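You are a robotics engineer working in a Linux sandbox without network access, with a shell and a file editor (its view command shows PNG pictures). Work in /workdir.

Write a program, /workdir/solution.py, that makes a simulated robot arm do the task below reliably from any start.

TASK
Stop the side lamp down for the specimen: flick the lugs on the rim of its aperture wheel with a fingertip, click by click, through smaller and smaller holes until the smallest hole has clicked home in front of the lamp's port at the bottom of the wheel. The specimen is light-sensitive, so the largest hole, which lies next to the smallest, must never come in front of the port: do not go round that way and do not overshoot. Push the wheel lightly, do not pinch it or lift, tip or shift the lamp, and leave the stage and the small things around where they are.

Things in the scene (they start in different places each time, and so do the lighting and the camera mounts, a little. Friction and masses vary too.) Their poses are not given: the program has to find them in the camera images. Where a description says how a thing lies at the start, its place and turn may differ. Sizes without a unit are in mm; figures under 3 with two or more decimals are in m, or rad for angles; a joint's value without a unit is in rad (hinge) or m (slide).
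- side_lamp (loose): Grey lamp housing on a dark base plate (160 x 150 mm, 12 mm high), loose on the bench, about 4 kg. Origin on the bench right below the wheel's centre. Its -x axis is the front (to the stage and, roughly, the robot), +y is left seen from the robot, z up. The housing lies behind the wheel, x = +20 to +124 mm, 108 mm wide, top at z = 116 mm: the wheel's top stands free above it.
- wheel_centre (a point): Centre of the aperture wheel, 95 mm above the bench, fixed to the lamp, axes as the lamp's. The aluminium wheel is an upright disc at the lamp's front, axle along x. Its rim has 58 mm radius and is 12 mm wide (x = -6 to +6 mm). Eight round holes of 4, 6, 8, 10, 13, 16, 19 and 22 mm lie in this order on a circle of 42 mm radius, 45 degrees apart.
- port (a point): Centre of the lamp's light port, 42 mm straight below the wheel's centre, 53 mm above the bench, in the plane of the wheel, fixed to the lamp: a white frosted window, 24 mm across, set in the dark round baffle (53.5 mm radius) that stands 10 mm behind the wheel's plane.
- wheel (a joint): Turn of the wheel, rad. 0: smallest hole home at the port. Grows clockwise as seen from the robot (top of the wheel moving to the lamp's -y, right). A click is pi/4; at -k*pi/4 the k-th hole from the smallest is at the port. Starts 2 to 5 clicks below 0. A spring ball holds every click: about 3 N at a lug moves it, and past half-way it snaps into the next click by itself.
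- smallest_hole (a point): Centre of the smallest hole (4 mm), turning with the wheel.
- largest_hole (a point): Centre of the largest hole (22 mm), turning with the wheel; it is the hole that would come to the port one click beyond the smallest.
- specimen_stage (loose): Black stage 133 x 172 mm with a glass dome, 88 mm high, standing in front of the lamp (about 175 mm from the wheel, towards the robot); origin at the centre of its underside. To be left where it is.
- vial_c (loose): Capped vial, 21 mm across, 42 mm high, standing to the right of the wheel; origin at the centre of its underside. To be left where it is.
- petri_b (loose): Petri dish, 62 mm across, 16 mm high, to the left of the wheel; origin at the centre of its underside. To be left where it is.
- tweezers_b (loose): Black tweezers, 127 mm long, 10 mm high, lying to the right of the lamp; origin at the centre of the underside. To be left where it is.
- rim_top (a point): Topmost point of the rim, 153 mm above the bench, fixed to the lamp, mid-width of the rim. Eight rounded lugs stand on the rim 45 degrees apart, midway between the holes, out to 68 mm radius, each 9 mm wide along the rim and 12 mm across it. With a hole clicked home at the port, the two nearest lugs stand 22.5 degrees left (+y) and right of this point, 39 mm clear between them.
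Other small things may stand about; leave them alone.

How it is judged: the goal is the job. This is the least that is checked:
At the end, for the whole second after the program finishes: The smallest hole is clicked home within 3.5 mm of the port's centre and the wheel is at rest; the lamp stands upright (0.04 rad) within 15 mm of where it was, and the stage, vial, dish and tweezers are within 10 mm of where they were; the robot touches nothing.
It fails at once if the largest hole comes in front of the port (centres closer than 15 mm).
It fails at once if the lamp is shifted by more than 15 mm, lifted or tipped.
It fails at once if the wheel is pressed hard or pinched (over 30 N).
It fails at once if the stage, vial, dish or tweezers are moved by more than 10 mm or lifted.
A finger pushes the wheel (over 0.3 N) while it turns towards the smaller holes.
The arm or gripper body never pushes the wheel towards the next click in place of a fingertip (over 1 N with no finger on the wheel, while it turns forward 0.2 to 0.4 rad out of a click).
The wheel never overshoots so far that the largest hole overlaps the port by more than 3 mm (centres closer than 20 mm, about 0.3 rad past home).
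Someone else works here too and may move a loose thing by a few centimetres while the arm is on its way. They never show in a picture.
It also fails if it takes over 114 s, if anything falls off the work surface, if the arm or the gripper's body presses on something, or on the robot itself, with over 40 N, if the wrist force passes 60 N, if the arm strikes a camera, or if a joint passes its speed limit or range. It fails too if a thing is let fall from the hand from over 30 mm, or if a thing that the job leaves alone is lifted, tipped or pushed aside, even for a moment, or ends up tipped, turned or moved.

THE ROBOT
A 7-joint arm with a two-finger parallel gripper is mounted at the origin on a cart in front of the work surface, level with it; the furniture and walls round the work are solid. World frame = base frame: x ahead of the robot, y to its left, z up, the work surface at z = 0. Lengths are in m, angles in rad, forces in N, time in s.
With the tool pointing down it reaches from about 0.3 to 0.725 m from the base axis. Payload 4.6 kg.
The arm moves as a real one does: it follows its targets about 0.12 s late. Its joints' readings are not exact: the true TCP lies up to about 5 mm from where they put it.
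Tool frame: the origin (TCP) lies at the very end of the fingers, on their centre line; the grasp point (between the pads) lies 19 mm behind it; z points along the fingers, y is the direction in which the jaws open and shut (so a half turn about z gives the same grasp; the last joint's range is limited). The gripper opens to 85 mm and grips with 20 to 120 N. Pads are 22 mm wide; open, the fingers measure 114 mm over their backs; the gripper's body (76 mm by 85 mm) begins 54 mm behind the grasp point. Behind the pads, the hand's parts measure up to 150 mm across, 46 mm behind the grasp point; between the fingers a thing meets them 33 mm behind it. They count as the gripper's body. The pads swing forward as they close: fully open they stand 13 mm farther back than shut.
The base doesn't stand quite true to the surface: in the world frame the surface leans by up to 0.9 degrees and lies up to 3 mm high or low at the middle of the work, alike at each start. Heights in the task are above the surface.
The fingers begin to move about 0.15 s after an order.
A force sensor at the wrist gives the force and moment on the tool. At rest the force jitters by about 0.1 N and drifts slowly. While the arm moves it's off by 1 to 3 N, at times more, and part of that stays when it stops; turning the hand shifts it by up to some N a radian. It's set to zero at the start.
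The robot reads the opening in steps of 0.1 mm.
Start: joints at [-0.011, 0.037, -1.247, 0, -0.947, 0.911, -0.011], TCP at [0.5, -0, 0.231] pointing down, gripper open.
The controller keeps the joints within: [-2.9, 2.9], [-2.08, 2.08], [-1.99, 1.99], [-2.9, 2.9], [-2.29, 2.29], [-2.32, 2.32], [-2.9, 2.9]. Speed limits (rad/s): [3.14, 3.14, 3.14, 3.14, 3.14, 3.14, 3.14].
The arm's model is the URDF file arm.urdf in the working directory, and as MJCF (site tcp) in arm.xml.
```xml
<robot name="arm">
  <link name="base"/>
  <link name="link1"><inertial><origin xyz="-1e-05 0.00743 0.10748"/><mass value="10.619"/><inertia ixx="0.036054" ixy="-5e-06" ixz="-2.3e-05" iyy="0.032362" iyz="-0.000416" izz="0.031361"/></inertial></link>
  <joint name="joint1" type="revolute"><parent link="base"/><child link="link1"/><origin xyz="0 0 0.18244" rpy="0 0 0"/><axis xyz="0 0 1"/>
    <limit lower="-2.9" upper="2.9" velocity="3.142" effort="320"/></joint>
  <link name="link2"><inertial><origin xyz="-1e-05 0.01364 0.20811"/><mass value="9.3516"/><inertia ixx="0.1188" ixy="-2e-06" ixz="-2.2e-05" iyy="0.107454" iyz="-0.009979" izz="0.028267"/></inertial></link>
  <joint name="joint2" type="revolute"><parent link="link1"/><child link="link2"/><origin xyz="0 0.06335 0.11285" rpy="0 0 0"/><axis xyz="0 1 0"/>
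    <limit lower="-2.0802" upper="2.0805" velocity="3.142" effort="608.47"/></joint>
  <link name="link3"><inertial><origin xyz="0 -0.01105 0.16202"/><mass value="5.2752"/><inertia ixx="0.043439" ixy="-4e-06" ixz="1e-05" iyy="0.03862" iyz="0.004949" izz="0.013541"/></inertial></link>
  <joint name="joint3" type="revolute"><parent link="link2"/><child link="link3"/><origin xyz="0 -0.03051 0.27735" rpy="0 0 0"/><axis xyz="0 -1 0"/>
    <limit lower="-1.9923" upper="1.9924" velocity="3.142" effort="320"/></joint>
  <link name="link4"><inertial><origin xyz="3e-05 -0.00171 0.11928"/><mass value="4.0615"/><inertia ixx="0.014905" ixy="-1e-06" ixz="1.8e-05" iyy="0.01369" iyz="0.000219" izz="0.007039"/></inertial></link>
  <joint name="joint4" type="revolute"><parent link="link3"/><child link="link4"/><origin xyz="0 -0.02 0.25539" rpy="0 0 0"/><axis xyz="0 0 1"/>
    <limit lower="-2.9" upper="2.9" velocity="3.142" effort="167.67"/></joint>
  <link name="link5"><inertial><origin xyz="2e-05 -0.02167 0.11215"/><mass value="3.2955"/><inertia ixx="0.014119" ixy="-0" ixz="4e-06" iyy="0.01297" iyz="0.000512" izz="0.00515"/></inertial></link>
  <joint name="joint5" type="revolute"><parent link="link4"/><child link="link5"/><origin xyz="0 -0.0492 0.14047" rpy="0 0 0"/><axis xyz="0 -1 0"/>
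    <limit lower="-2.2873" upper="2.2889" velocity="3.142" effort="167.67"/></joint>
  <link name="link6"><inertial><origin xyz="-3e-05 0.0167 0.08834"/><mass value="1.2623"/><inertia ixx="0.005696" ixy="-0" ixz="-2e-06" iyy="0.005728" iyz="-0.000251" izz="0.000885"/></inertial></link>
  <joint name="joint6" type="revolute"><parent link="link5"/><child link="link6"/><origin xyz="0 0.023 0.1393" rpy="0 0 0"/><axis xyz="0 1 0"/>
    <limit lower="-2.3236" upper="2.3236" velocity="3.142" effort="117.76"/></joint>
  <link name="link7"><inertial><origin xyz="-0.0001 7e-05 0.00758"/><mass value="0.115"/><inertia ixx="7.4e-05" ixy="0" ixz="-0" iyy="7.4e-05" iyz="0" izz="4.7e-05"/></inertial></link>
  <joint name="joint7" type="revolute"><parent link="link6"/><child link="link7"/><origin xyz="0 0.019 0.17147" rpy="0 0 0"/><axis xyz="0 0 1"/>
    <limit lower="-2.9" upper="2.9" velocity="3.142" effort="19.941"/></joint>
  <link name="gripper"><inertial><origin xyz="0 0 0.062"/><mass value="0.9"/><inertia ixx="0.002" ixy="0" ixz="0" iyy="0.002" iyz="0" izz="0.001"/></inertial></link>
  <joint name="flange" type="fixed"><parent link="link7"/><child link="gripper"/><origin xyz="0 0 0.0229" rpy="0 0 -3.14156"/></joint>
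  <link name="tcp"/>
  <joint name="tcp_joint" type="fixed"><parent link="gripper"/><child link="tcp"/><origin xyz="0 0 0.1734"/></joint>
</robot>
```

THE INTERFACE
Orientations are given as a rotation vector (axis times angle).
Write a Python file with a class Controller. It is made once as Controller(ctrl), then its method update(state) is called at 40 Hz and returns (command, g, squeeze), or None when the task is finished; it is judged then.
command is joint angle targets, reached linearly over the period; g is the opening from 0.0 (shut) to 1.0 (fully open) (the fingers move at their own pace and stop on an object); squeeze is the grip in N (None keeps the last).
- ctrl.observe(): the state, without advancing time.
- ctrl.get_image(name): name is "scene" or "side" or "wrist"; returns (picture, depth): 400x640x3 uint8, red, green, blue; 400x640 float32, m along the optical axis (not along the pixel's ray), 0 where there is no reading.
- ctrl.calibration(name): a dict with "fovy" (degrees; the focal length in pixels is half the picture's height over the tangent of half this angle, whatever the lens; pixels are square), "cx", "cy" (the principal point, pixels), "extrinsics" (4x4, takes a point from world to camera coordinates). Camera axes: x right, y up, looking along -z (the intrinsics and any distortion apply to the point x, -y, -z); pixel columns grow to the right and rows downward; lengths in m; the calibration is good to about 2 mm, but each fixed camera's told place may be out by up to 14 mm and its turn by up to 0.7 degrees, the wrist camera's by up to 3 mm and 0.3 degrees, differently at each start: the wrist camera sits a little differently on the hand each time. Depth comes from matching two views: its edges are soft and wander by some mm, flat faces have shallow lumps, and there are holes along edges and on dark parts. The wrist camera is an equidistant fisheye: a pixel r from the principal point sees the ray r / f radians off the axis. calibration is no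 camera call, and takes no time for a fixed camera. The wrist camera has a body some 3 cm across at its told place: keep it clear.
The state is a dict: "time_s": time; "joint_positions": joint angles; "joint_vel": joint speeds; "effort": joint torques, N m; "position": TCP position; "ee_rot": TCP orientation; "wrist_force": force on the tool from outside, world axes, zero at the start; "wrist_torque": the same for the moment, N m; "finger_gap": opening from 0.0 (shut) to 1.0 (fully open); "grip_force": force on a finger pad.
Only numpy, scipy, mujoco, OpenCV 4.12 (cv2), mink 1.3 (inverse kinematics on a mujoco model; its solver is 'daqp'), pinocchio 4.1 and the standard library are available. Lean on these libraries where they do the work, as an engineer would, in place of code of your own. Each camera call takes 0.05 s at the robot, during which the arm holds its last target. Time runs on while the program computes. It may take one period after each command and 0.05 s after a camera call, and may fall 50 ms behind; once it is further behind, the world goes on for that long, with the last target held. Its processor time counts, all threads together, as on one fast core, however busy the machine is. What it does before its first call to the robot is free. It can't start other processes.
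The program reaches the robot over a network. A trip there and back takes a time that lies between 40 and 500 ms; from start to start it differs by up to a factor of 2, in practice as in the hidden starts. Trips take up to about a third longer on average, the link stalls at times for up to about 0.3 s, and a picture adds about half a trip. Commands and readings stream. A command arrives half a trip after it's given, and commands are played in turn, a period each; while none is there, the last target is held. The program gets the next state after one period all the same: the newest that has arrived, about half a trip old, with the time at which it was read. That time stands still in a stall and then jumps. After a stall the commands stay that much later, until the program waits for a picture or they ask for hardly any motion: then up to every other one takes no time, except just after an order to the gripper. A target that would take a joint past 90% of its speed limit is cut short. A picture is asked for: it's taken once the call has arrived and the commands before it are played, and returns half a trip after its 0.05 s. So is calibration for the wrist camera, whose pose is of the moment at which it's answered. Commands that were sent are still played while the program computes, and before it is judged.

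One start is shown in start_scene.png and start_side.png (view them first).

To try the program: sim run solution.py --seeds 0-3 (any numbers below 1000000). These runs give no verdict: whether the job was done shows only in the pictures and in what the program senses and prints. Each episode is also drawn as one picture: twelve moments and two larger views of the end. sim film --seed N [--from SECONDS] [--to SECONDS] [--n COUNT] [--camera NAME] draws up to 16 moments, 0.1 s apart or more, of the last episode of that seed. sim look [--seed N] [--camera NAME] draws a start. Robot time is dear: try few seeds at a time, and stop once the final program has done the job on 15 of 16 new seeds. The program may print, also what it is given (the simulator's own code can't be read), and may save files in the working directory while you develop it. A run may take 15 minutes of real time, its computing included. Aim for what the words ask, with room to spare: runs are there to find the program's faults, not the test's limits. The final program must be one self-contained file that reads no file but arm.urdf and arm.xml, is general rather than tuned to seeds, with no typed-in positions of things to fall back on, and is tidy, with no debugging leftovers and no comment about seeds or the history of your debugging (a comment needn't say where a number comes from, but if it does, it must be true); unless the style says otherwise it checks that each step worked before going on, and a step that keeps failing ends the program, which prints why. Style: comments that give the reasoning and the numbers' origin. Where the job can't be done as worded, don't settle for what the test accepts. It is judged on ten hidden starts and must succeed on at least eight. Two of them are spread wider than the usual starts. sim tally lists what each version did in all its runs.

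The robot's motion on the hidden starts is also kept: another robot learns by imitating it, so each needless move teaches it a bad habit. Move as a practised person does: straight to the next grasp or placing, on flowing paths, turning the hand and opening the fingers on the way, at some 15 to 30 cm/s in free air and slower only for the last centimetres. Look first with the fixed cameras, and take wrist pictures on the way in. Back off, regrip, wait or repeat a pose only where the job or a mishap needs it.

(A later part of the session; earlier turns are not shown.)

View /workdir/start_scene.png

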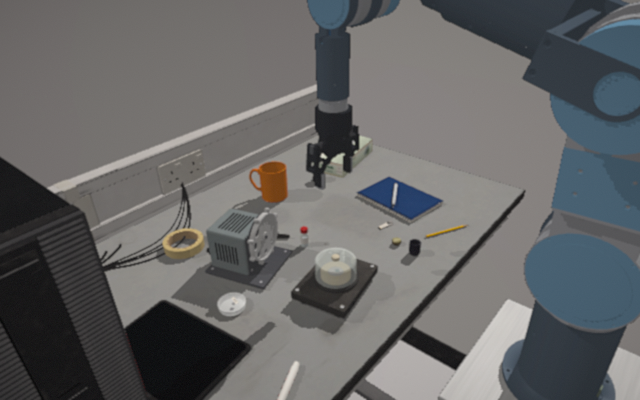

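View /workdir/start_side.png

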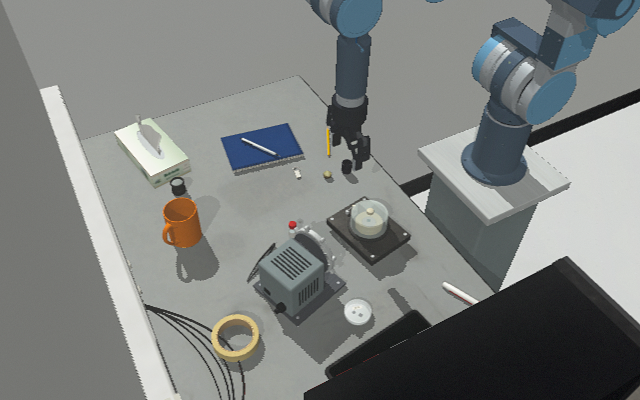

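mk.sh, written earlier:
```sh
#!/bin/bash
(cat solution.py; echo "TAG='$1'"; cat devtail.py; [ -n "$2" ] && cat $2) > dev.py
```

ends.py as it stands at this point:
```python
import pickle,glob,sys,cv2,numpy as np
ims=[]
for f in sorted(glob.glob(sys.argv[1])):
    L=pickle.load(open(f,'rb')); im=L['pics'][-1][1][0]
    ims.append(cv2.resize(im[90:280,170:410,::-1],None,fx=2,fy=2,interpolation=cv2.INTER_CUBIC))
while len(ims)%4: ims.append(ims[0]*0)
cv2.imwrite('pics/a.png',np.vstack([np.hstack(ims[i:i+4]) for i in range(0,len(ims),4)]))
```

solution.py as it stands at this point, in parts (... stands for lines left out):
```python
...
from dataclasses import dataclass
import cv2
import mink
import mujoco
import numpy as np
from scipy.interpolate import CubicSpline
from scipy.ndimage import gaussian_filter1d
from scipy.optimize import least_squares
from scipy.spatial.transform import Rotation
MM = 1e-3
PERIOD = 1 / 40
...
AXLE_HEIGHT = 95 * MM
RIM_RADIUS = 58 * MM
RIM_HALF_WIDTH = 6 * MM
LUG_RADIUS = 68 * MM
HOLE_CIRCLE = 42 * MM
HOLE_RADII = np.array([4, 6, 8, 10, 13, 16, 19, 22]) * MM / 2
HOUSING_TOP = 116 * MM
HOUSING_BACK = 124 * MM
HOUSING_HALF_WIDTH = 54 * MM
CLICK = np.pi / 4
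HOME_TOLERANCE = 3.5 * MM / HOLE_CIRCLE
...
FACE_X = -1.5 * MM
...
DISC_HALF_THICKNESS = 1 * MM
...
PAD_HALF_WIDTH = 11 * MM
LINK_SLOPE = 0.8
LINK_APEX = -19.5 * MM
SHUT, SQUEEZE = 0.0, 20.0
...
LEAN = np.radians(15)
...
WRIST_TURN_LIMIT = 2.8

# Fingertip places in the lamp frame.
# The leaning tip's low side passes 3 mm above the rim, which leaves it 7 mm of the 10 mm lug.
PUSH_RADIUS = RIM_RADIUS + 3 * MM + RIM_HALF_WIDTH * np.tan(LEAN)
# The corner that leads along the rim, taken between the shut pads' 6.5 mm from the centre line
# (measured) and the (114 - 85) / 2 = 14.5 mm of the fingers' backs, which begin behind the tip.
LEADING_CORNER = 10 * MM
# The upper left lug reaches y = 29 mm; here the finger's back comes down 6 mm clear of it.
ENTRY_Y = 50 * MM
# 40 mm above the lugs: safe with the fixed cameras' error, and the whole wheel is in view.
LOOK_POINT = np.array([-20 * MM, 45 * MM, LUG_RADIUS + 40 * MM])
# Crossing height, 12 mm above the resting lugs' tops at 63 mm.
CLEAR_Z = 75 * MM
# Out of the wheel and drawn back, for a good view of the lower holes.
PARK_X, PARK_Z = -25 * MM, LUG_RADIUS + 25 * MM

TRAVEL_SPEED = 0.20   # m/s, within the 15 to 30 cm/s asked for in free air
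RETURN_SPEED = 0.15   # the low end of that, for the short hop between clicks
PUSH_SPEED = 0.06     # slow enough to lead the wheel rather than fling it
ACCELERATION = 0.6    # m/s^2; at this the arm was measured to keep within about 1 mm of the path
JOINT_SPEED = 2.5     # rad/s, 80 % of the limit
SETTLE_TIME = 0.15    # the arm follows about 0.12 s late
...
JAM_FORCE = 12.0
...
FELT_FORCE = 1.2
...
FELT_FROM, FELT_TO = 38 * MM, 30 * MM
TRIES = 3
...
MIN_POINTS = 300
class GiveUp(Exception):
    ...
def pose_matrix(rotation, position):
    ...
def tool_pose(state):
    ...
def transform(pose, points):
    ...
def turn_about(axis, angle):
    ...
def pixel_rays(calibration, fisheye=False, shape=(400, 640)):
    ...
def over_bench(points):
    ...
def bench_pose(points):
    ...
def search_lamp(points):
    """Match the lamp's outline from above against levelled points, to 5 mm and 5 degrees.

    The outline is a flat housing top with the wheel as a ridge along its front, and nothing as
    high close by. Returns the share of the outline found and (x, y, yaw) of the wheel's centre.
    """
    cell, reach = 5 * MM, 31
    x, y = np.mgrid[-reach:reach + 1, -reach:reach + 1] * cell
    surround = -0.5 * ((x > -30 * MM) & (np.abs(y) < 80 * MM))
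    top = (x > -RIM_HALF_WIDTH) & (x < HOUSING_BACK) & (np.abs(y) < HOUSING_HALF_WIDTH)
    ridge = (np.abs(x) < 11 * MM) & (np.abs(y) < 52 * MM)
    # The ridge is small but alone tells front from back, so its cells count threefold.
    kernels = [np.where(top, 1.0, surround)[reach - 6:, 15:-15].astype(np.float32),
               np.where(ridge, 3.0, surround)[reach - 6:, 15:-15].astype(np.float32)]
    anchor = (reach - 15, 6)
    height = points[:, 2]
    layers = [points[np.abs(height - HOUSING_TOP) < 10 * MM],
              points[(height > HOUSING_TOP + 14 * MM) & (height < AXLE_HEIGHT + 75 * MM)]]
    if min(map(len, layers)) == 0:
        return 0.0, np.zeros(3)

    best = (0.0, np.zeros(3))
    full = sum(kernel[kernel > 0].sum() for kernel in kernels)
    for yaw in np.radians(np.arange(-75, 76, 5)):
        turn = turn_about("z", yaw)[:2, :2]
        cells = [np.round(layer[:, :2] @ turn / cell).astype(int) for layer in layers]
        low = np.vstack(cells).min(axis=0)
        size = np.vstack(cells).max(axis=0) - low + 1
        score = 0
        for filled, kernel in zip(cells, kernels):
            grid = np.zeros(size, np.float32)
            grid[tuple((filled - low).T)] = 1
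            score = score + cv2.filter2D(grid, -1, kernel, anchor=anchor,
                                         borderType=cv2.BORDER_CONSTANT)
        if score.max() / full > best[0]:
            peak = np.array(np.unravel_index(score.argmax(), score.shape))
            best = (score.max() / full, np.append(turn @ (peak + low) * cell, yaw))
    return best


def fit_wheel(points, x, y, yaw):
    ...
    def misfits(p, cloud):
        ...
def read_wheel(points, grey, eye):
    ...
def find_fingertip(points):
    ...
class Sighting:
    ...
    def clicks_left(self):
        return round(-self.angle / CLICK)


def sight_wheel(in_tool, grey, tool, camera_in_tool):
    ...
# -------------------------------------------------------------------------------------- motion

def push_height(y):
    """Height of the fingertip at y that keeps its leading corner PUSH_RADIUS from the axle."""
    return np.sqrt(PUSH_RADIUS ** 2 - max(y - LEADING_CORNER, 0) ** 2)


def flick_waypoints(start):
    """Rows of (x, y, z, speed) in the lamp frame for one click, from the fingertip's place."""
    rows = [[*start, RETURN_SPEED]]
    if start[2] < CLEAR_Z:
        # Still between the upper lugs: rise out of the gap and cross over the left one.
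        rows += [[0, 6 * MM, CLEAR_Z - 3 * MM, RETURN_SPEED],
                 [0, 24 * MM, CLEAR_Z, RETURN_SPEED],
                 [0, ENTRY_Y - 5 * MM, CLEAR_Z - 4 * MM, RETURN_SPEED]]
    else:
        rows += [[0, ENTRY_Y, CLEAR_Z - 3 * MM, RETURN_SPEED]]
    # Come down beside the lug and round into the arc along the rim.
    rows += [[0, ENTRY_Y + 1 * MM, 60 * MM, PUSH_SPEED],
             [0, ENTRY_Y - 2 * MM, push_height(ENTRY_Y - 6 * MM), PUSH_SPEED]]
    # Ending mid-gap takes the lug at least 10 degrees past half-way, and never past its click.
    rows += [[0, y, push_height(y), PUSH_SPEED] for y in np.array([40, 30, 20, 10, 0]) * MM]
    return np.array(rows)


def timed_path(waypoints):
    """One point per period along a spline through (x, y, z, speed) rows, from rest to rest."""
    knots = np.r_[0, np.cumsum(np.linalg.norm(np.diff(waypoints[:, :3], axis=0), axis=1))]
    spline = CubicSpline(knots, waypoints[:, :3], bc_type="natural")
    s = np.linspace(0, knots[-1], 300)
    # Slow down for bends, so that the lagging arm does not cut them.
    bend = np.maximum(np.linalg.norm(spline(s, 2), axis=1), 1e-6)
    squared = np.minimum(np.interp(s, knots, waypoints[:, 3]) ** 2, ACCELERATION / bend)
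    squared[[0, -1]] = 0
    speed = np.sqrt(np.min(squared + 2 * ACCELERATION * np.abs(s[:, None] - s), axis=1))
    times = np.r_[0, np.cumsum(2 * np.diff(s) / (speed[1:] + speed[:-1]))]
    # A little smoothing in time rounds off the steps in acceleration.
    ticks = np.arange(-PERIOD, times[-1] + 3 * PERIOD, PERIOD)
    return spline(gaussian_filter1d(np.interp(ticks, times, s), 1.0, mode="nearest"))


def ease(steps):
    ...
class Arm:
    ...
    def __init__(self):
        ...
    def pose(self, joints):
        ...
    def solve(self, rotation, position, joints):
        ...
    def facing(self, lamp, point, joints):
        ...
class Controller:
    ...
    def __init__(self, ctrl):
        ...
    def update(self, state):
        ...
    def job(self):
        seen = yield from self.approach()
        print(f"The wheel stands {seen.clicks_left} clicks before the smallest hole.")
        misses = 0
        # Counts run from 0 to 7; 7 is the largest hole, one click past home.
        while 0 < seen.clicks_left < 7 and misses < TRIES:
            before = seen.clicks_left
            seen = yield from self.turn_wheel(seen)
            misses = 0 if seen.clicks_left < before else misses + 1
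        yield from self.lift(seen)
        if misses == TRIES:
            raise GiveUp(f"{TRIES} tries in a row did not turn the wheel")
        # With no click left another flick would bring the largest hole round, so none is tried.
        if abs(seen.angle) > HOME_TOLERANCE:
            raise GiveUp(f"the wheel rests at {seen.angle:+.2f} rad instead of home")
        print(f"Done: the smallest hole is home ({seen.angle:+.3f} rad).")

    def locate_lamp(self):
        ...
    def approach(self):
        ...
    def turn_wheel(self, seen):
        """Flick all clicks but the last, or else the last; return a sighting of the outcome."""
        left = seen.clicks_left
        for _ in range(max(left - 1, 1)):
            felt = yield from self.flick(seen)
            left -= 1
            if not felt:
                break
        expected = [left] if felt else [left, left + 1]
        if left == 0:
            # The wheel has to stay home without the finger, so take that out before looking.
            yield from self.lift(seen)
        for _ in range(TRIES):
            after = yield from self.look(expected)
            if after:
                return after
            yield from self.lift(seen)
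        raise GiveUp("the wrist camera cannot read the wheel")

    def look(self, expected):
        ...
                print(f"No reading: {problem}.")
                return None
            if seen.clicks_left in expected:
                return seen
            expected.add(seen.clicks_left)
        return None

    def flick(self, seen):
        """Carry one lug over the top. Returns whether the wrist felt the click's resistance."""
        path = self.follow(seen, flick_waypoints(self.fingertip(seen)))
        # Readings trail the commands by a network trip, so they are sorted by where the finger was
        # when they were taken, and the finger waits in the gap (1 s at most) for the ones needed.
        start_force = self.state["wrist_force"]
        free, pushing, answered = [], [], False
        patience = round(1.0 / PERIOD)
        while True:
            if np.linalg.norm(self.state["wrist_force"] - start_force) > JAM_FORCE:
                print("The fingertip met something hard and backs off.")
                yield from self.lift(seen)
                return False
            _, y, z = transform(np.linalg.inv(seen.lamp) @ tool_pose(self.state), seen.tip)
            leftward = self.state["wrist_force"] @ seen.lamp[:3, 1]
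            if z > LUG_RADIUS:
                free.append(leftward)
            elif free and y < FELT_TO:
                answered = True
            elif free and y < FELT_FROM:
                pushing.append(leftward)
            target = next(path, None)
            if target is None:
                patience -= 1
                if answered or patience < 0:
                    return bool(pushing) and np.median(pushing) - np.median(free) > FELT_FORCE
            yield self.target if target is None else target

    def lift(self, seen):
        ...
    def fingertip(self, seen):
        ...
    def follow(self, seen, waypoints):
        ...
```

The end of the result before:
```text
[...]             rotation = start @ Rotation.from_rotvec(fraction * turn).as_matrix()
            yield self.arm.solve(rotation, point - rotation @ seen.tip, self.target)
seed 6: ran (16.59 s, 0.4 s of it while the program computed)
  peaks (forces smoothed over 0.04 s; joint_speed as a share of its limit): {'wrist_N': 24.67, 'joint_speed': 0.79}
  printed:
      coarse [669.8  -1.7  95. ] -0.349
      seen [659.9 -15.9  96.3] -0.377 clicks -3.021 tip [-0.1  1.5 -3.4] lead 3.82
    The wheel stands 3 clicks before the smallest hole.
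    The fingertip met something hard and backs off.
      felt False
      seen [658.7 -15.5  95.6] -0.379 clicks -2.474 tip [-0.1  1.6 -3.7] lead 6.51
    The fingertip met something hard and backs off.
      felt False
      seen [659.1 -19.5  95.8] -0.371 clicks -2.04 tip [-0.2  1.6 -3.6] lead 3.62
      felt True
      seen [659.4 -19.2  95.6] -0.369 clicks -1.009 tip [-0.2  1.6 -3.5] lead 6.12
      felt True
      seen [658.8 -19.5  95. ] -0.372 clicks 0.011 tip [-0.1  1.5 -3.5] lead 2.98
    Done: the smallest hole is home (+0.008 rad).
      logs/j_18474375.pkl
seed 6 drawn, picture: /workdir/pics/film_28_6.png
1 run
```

```bash
cd /workdir; python3 - <<'E'
s=open('/workdir/solution.py').read()
def rep(a,b):
    global s
    assert s.count(a)==1,a
    s=s.replace(a,b)
rep('''# The upper left lug reaches y = 29 mm; here the finger's back comes down 6 mm clear of it.
ENTRY_Y = 50 * MM
''','''# The finger comes down this far left of a lug's tip: half a lug, the finger's back, 5 mm to spare.
ENTRY_OFFSET = (4.5 + 14.5 + 5) * MM
''')
rep('''        return round(-self.angle / CLICK)
''','''        # Friction can hold the wheel half-way between two clicks; that click is still to do.
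        return int(np.ceil(-self.angle / CLICK - 0.25))

    @property
    def lug_bearing(self):
        """How far left of the top the next lug to push stands: half a click when clicked in."""
        return CLICK / 2 - (self.angle + self.clicks_left * CLICK)
''')
a=s.index('def flick_waypoints'); b=s.index('def timed_path')
s=s[:a]+'''def flick_waypoints(start, lug_bearing):
    """Rows of (x, y, z, speed) in the lamp frame for one click, from the fingertip's place."""
    entry = LUG_RADIUS * np.sin(lug_bearing) + ENTRY_OFFSET
    low = push_height(entry - 6 * MM)
    rows = [[*start, RETURN_SPEED]]
    if start[2] < CLEAR_Z:
        # Still between the upper lugs: arch out of the gap and over the left one.
        rows += [[0, 0.12 * entry, CLEAR_Z - 3 * MM, RETURN_SPEED],
                 [0, 0.5 * entry, CLEAR_Z, RETURN_SPEED],
                 [0, 0.9 * entry, CLEAR_Z - 4 * MM, RETURN_SPEED]]
    else:
        rows += [[0, entry, low + 20 * MM, RETURN_SPEED]]
    # Come down beside the lug and round into the arc along the rim.
    rows += [[0, entry + 1 * MM, low + 7 * MM, PUSH_SPEED], [0, entry - 2 * MM, low, PUSH_SPEED]]
    # Ending mid-gap takes the lug at least 10 degrees past half-way, and never past its click.
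    rows += [[0, y, push_height(y), PUSH_SPEED] for y in np.linspace(0.8 * entry, 0, 5)]
    return np.array(rows)


'''+s[b:]
rep('''        left = seen.clicks_left
        for _ in range(max(left - 1, 1)):
            felt = yield from self.flick(seen)
            left -= 1
''','''        left, lug_bearing = seen.clicks_left, seen.lug_bearing
        for _ in range(max(left - 1, 1)):
            felt = yield from self.flick(seen, lug_bearing)
            left, lug_bearing = left - 1, CLICK / 2
''')
rep("def flick(self, seen):","def flick(self, seen, lug_bearing):")
rep("flick_waypoints(self.fingertip(seen)))","flick_waypoints(self.fingertip(seen), lug_bearing))")
rep("# Counts run from 0 to 7; 7 is the largest hole, one click past home.","# A count of 7 is the largest hole, one click past home: too late to go on.")
rep('''    cell, reach = 5 * MM, 31
    x, y = np.mgrid[-reach:reach + 1, -reach:reach + 1] * cell
    surround = -0.5 * ((x > -30 * MM) & (np.abs(y) < 80 * MM))
''','''    # The template covers the outline and a border of 20 to 30 mm, where high points count against.
    cell, before, behind, beside = 5 * MM, 5, 31, 15
    x, y = np.mgrid[-before:behind + 1, -beside:beside + 1] * cell
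''')
rep('''    kernels = [np.where(top, 1.0, surround)[reach - 6:, 15:-15].astype(np.float32),
               np.where(ridge, 3.0, surround)[reach - 6:, 15:-15].astype(np.float32)]
    anchor = (reach - 15, 6)
''','''    kernels = np.float32([np.where(top, 1, -0.5), np.where(ridge, 3, -0.5)])
''')
rep("full = sum(kernel[kernel > 0].sum() for kernel in kernels)","full = kernels[kernels > 0].sum()")
rep("anchor=anchor,","anchor=(beside, before),")
open('/workdir/solution.py','w').write(s)
E
awk 'length>100{print FILENAME": "FNR": "length}' solution.py
OMP_NUM_THREADS=1 python3 off1.py | head -4
python3 - <<'E'
import cv2,numpy as np
from solution import *
rows=[]
for st in([0,0,PUSH_RADIUS],[-.025,0,.093]):
  o=[]
  for b in(30,22.5,10,0,-10):
    s=6; im=np.full((400,620,3),255,'u1'); P=lambda y,z:(int((75-y)*s),int((100-z)*s))
    cv2.circle(im,P(0,0),58*s,(0,0,0),1)
    for a in(b-45,b,b+45): cv2.circle(im,P(63.5*np.sin(np.radians(a)),63.5*np.cos(np.radians(a))),int(4.5*s),(0,0,0),1)
    for p in timed_path(flick_waypoints(np.array(st),np.radians(b)))*1000: cv2.circle(im,P(p[1],p[2]),2,(255,0,0),-1)
    o.append(im)
  rows.append(np.hstack(o))
cv2.imwrite('pics/a.png',cv2.resize(np.vstack(rows),None,fx=.62,fy=.62,interpolation=cv2.INTER_AREA))
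E
cat > inject2.py <<'E'
_B2=Controller; _fw=flick_waypoints; _n=[0]
def flick_waypoints(start,b):
    w=_fw(start,b); _n[0]+=1
    if _n[0] in(1,4):   # break off at the half-way ridge
        w=w[w[:,1]>.019] if start[2]>CLEAR_Z else np.vstack([w[:4],w[4:][w[4:,1]>.019]])
        w=np.vstack([w,[0,STOP,push_height(STOP),.03],[0,STOP+.002,.07,.05],[0,STOP,.09,.1]])
    return w
STOP=.0115
class Controller(_B2):
    def flick(s,seen,b):
        r=yield from super().flick(seen,b); r=r and _n[0] not in(1,4); print('  bearing',round(np.degrees(b),1),'felt',r); return r
E
cat > inject3.py <<'E'
_B2=Controller
class Controller(_B2):
    nf=0
    def flick(s,seen,b):
        global JAM_FORCE
        s.nf+=1; JAM_FORCE=2.0 if s.nf in(1,4) else 12.
        r=yield from super().flick(seen,b); print('  bearing',round(np.degrees(b),1),'felt',r); return r
E
./mk.sh j inject3.py; sim run dev.py --seeds 6,8
```

View /workdir/pics/a.png

```text
0 scene (np.float32(0.57607436), array([ 0.636, -0.045,  0.087])) 0.143
0 side (np.float32(0.7619048), array([ 0.635, -0.03 ,  0.   ])) 0.122
1 scene (np.float32(0.655633), array([0.558, 0.031, 0.611])) 0.12
1 side (np.float32(0.7171893), array([0.549, 0.018, 0.611])) 0.127
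seed 6: ran (13.79 s, 0.17 s of it while the program computed)
  peaks (forces smoothed over 0.04 s; joint_speed as a share of its limit): {'wrist_N': 2.63, 'joint_speed': 0.79}
  printed:
      coarse [669.8  -1.7  95. ] -0.349
      seen [659.9 -15.9  96.3] -0.377 clicks -3.021 tip [-0.1  1.5 -3.4] lead 3.82
    The wheel stands 3 clicks before the smallest hole.
    The fingertip met something hard and backs off.
      bearing 23.5 felt False
      seen [658.4 -15.8  95.6] -0.38 clicks -2.025 tip [-0.1  1.5 -3.8] lead 5.08
      bearing 23.6 felt True
      seen [659.  -15.1  95.6] -0.38 clicks -1.002 tip [-0.2  1.6 -3.5] lead 6.82
      bearing 22.6 felt True
      seen [658.3 -15.7  95. ] -0.381 clicks 0.007 tip [-0.1  1.4 -3.6] lead 3.23
    Done: the smallest hole is home (+0.005 rad).
      logs/j_18580422.pkl
seed 8: ran (12.67 s, 0.28 s of it while the program computed)
  peaks (forces smoothed over 0.04 s; joint_speed as a share of its limit): {'wrist_N': 2.66, 'joint_speed': 0.79}
  printed:
      coarse [614.5   6.9  95. ] -0.218
      seen [605.5  12.8  94.2] -0.207 clicks -2.02 tip [-0.5 -0.6 -2.2] lead 4.13
    The wheel stands 2 clicks before the smallest hole.
    The fingertip met something hard and backs off.
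      bearing 23.4 felt False
      seen [605.1  12.9  94.5] -0.209 clicks -2.027 tip [-0.6 -0.6 -2.4] lead 4.08
      bearing 23.7 felt True
      seen [605.3  12.9  95.1] -0.207 clicks -1.016 tip [-0.7 -0.7 -2.3] lead 6.75
      bearing 23.2 felt True
      seen [604.7  13.3  94.5] -0.206 clicks 0.02 tip [-0.7 -0.7 -2. ] lead 3.72
    Done: the smallest hole is home (+0.016 rad).
      logs/j_18578538.pkl
seed 6 drawn, picture: /workdir/pics/film_30_6.png
seed 8 drawn, picture: /workdir/pics/film_30_8.png
2 run
```

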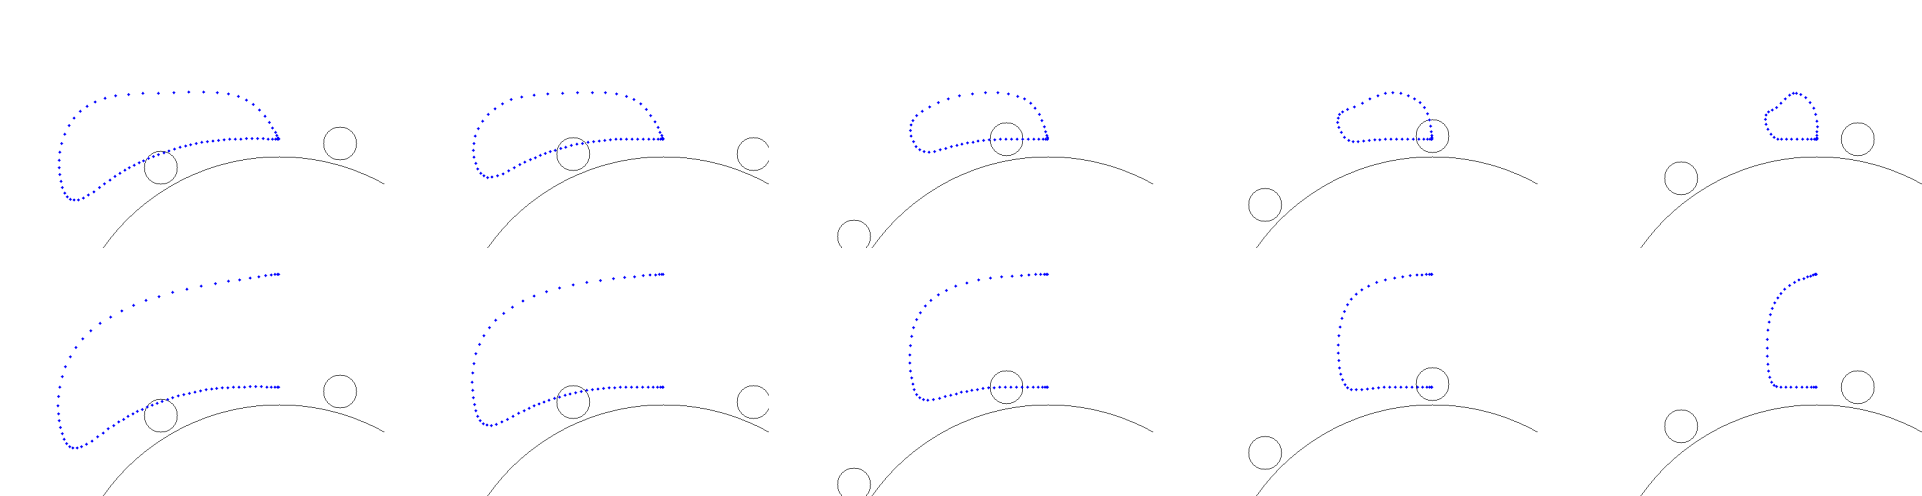

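```bash
cd /workdir; sed -i 's/STOP=.0115/STOP=.0105/; s/in(1,4)/in(1,3)/g' inject2.py; ./mk.sh k inject2.py; sim run dev.py --seeds 6,8
```

```text
seed 6: ran (13.6 s, 0.17 s of it while the program computed)
  peaks (forces smoothed over 0.04 s; joint_speed as a share of its limit): {'wrist_N': 2.62, 'joint_speed': 0.79}
  printed:
      coarse [669.8  -1.7  95. ] -0.349
      seen [659.9 -15.9  96.3] -0.377 clicks -3.021 tip [-0.1  1.5 -3.4] lead 3.82
    The wheel stands 3 clicks before the smallest hole.
      bearing 23.5 felt False
      seen [658.7 -15.5  95.9] -0.381 clicks -2.004 tip [-0.2  1.7 -3.8] lead 3.94
      bearing 22.7 felt True
      seen [658.9 -15.3  95.6] -0.379 clicks -1.007 tip [-0.1  1.7 -3.7] lead 6.66
      bearing 22.8 felt False
      seen [658.7 -15.5  95.9] -0.381 clicks -0.004 tip [-0.2  1.5 -3.6] lead 2.87
    Done: the smallest hole is home (-0.003 rad).
      logs/k_18624838.pkl
seed 8: ran (10.99 s, 0.33 s of it while the program computed)
  peaks (forces smoothed over 0.04 s; joint_speed as a share of its limit): {'wrist_N': 3.05, 'joint_speed': 0.79}
  printed:
      coarse [614.5   6.9  95. ] -0.218
      seen [605.4  12.8  94.3] -0.207 clicks -2.021 tip [-0.6 -0.6 -2.1] lead 3.45
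    The wheel stands 2 clicks before the smallest hole.
      bearing 23.4 felt False
      seen [605.2  13.   95. ] -0.206 clicks -1.007 tip [-0.7 -0.6 -2.1] lead 4.39
      bearing 22.8 felt True
      seen [604.8  13.4  94.6] -0.209 clicks 0.02 tip [-0.8 -0.7 -2.3] lead 3.7
    Done: the smallest hole is home (+0.016 rad).
      logs/k_18621717.pkl
seed 6 drawn, picture: /workdir/pics/film_32_6.png
seed 8 drawn, picture: /workdir/pics/film_32_8.png
2 run
```

```bash
cd /workdir; cat > inject2.py <<'E'
_B2=Controller; _fw=flick_waypoints; STOPS=[.0155,.0145,.0135,.0127,.012,.0113]; _cut=[False]
def flick_waypoints(start,b):
    w=_fw(start,b); _cut[0]=bool(STOPS) and b>.3
    if _cut[0]:
        S=STOPS.pop(0); print('  break off at',S)
        w=np.vstack([w[:-2],[0,S+.002,push_height(S),.02],[0,S,push_height(S),.01],[0,S+.0005,.066,.03],[0,S+.001,.072,.05],[0,S+.001,.09,.1]])
    else: 
        if b<.3: STOPS.clear()
    return w
class Controller(_B2):
    def flick(s,seen,b):
        r=yield from super().flick(seen,b); r=r and not _cut[0]; print('  bearing',round(np.degrees(b),1),'felt',r); return r
TRIES=6
E
./mk.sh k inject2.py; sim run dev.py --seeds 7
```

```text
seed 7: ran (19.92 s, 0.46 s of it while the program computed)
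  peaks (forces smoothed over 0.04 s; joint_speed as a share of its limit): {'wrist_N': 2.66, 'joint_speed': 0.78}
  printed:
      coarse [599.9   7.1  95. ] -0.742
      seen [599.5  -3.2  95.5] -0.672 clicks -5.012 tip [-0.3 -0.4 -1.6] lead 4.85
    The wheel stands 5 clicks before the smallest hole.
      break off at 0.0155
      bearing 23.0 felt False
      seen [597.8  -2.8  95.1] -0.679 clicks -4.496 tip [-0.2 -0.5 -1.9] lead 4.71
      bearing -0.2 felt False
      seen [597.9  -2.5  94.9] -0.678 clicks -4.001 tip [-0.2 -0.2 -2. ] lead 7.16
      bearing 22.6 felt True
      bearing 22.5 felt False
      seen [597.8  -2.9  94.9] -0.679 clicks -2.004 tip [-0.3 -0.2 -1.9] lead 8.91
      bearing 22.7 felt True
      seen [598.   -2.6  94.8] -0.679 clicks -1.005 tip [-0.1 -0.2 -2.1] lead 7.55
      bearing 22.7 felt True
      seen [597.7  -2.8  94.6] -0.677 clicks 0.011 tip [-0.4 -0.2 -1.9] lead 4.06
    Done: the smallest hole is home (+0.009 rad).
      logs/k_18694867.pkl
seed 7 drawn, picture: /workdir/pics/film_33_7.png
1 run
```

```bash
cd /workdir; cat > felt.py <<'E'
import pickle,glob,numpy as np
from solution import *
np.set_printoptions(precision=1,suppress=True,linewidth=200)
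for f in sorted(glob.glob('logs/b_*'))+['logs/k_18694867.pkl']:
    L=pickle.load(open(f,'rb')); lamp=L['seen'][0][1]; tip=L['seen'][0][3]; free=[];push=[];out=[]
    for st,q in L['steps'][L['seen'][0][0]:]:
        _,y,z=transform(np.linalg.inv(lamp)@tool_pose(st),tip); F=st['wrist_force']@lamp[:3,1]
        if z>.068: free.append(F)
        elif free and y<.030:
            out.append((round(float(np.median(push)-np.median(free)),1) if push else None,len(push))); free=[];push=[]
        elif free and y<.038: push.append(F)
    print(f,out)
T=np.array([s['time_s'] for s,q in L['steps']]); print(np.sort(np.diff(T))[-12:]*1000)
E
python3 felt.py
```

```text
logs/b_18126782.pkl [(2.3, 6), (2.6, 6), (2.2, 6)]
logs/b_18127264.pkl [(2.2, 6), (2.7, 6)]
logs/b_18133238.pkl [(2.4, 7), (2.5, 5), (2.4, 5)]
logs/b_18144229.pkl [(2.5, 6), (2.3, 6), (2.6, 6), (2.3, 6), (2.2, 6)]
logs/b_18178892.pkl [(1.8, 6), (2.5, 6)]
logs/b_18183994.pkl [(2.3, 6), (1.6, 5), (2.6, 6), (2.3, 5)]
logs/b_18186503.pkl [(2.5, 6), (2.2, 6), (2.6, 6), (2.4, 6), (2.5, 5)]
logs/b_18187926.pkl [(2.3, 6), (2.3, 7), (2.4, 6)]
logs/k_18694867.pkl [(2.4, 6), (None, 0), (2.1, 5), (None, 0), (2.3, 5), (2.9, 6)]
[  41.6   41.7   41.7   41.7   83.3  258.3  616.7  633.4  658.3  658.3  783.4 1116.6]
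```

```bash
cd /workdir; md5sum solution.py; sim run solution.py --seeds 1000-1007 | grep -v drawn
```

```text
4ec33a322fb4a9a1c33fd11258002663  solution.py
seed 1000: ran (10.2 s, 0.23 s of it while the program computed)
  peaks (forces smoothed over 0.04 s; joint_speed as a share of its limit): {'wrist_N': 2.62, 'joint_speed': 0.79}
  printed:
    The wheel stands 2 clicks before the smallest hole.
    Done: the smallest hole is home (+0.003 rad).
seed 1001: ran (15.78 s, 0.06 s of it while the program computed)
  peaks (forces smoothed over 0.04 s; joint_speed as a share of its limit): {'wrist_N': 2.69, 'joint_speed': 0.78}
  printed:
    The wheel stands 4 clicks before the smallest hole.
    Done: the smallest hole is home (+0.014 rad).
seed 1002: ran (15.62 s, 0.21 s of it while the program computed)
  peaks (forces smoothed over 0.04 s; joint_speed as a share of its limit): {'wrist_N': 2.63, 'joint_speed': 0.79}
  printed:
    The wheel stands 4 clicks before the smallest hole.
    Done: the smallest hole is home (+0.008 rad).
seed 1003: ran (8.09 s, 0.13 s of it while the program computed)
  peaks (forces smoothed over 0.04 s; joint_speed as a share of its limit): {'wrist_N': 2.67, 'joint_speed': 0.78}
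  printed:
    The wheel stands 2 clicks before the smallest hole.
    Stopped: the wheel is out of the arm's reach.
seed 1004: ran (7.73 s, 0.11 s of it while the program computed)
  peaks (forces smoothed over 0.04 s; joint_speed as a share of its limit): {'wrist_N': 2.63, 'joint_speed': 0.78}
  printed:
    The wheel stands 3 clicks before the smallest hole.
    Stopped: the wheel is out of the arm's reach.
seed 1005: ran (13.48 s, 0.12 s of it while the program computed)
  peaks (forces smoothed over 0.04 s; joint_speed as a share of its limit): {'wrist_N': 2.61, 'joint_speed': 0.79}
  printed:
    The wheel stands 3 clicks before the smallest hole.
    Done: the smallest hole is home (+0.015 rad).
seed 1006: ran (16.82 s, 0.12 s of it while the program computed)
  peaks (forces smoothed over 0.04 s; joint_speed as a share of its limit): {'wrist_N': 2.6, 'joint_speed': 0.79}
  printed:
    The wheel stands 5 clicks before the smallest hole.
    Done: the smallest hole is home (+0.010 rad).
seed 1007: ran (13.96 s, 0.16 s of it while the program computed)
  peaks (forces smoothed over 0.04 s; joint_speed as a share of its limit): {'wrist_N': 3.02, 'joint_speed': 0.79}
  printed:
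    The wheel stands 3 clicks before the smallest hole.
    Done: the smallest hole is home (+0.012 rad).
8 run
```

```bash
cd /workdir; cat > inject4.py <<'E'
_sv=Arm.solve
def _solve(s,R,p,q):
    try: return _sv(s,R,p,q)
    except GiveUp:
        print('  IK fail',p,q,s.config.q,s.task.compute_error(s.config)); _LOG['ik']=(R,p,q); raise
Arm.solve=_solve
E
./mk.sh r inject4.py; sim run dev.py --seeds 1003-1004
```

View /workdir/pics/part_0_8.png

```text
seed 1003: ran (8.09 s, 0.13 s of it while the program computed)
  peaks (forces smoothed over 0.04 s; joint_speed as a share of its limit): {'wrist_N': 2.68, 'joint_speed': 0.78}
  printed:
      coarse [566.4  30.1  95. ] 0.262
      seen [571.7  33.3  93.3] 0.23 clicks -2.002 tip [-2.   1.1 -0.6] lead 5.98
    The wheel stands 2 clicks before the smallest hole.
      seen [571.7  33.1  94.1] 0.226 clicks -1.0 tip [-1.9  1.1 -0.6] lead 9.62
      IK fail [0.5613921  0.07908791 0.16098576] [ 0.10798743 -0.04873441 -1.50855669  0.0231085  -0.86894717  0.57737851
      2.89702348] [ 0.11125419 -0.04912558 -1.51271561  0.02242322 -0.86769313  0.57482258
      2.9       ] [-1.63317015e-05  6.60064411e-05  6.41711998e-08  1.40887431e-04
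      3.48251612e-05  1.23696048e-04]
    Stopped: the wheel is out of the arm's reach.
      logs/r_18917068.pkl
seed 1004: ran (7.75 s, 0.12 s of it while the program computed)
  peaks (forces smoothed over 0.04 s; joint_speed as a share of its limit): {'wrist_N': 2.64, 'joint_speed': 0.78}
  printed:
      coarse [ 561.  -110.7   95. ] 0.0
      seen [ 545.4 -107.9   98.3] 0.027 clicks -3.012 tip [-1.3  0.6 -4.4] lead 4.49
    The wheel stands 3 clicks before the smallest hole.
      IK fail [ 0.54543303 -0.06136804  0.16280197] [-0.16298863 -0.10845853 -1.55696806  0.04333837 -0.89766257  0.55888086
      2.89846195] [-0.16070277 -0.1050281  -1.55450195  0.04355566 -0.91026559  0.54521504
      2.9       ] [-8.50768944e-05  3.44936136e-04  9.30598256e-07  7.29997946e-04
      1.80053907e-04  6.20280010e-04]
    Stopped: the wheel is out of the arm's reach.
      logs/r_18912234.pkl
seed 1003 drawn, picture: /workdir/pics/film_43_1003.png
seed 1004 drawn, picture: /workdir/pics/film_43_1004.png
2 run
```

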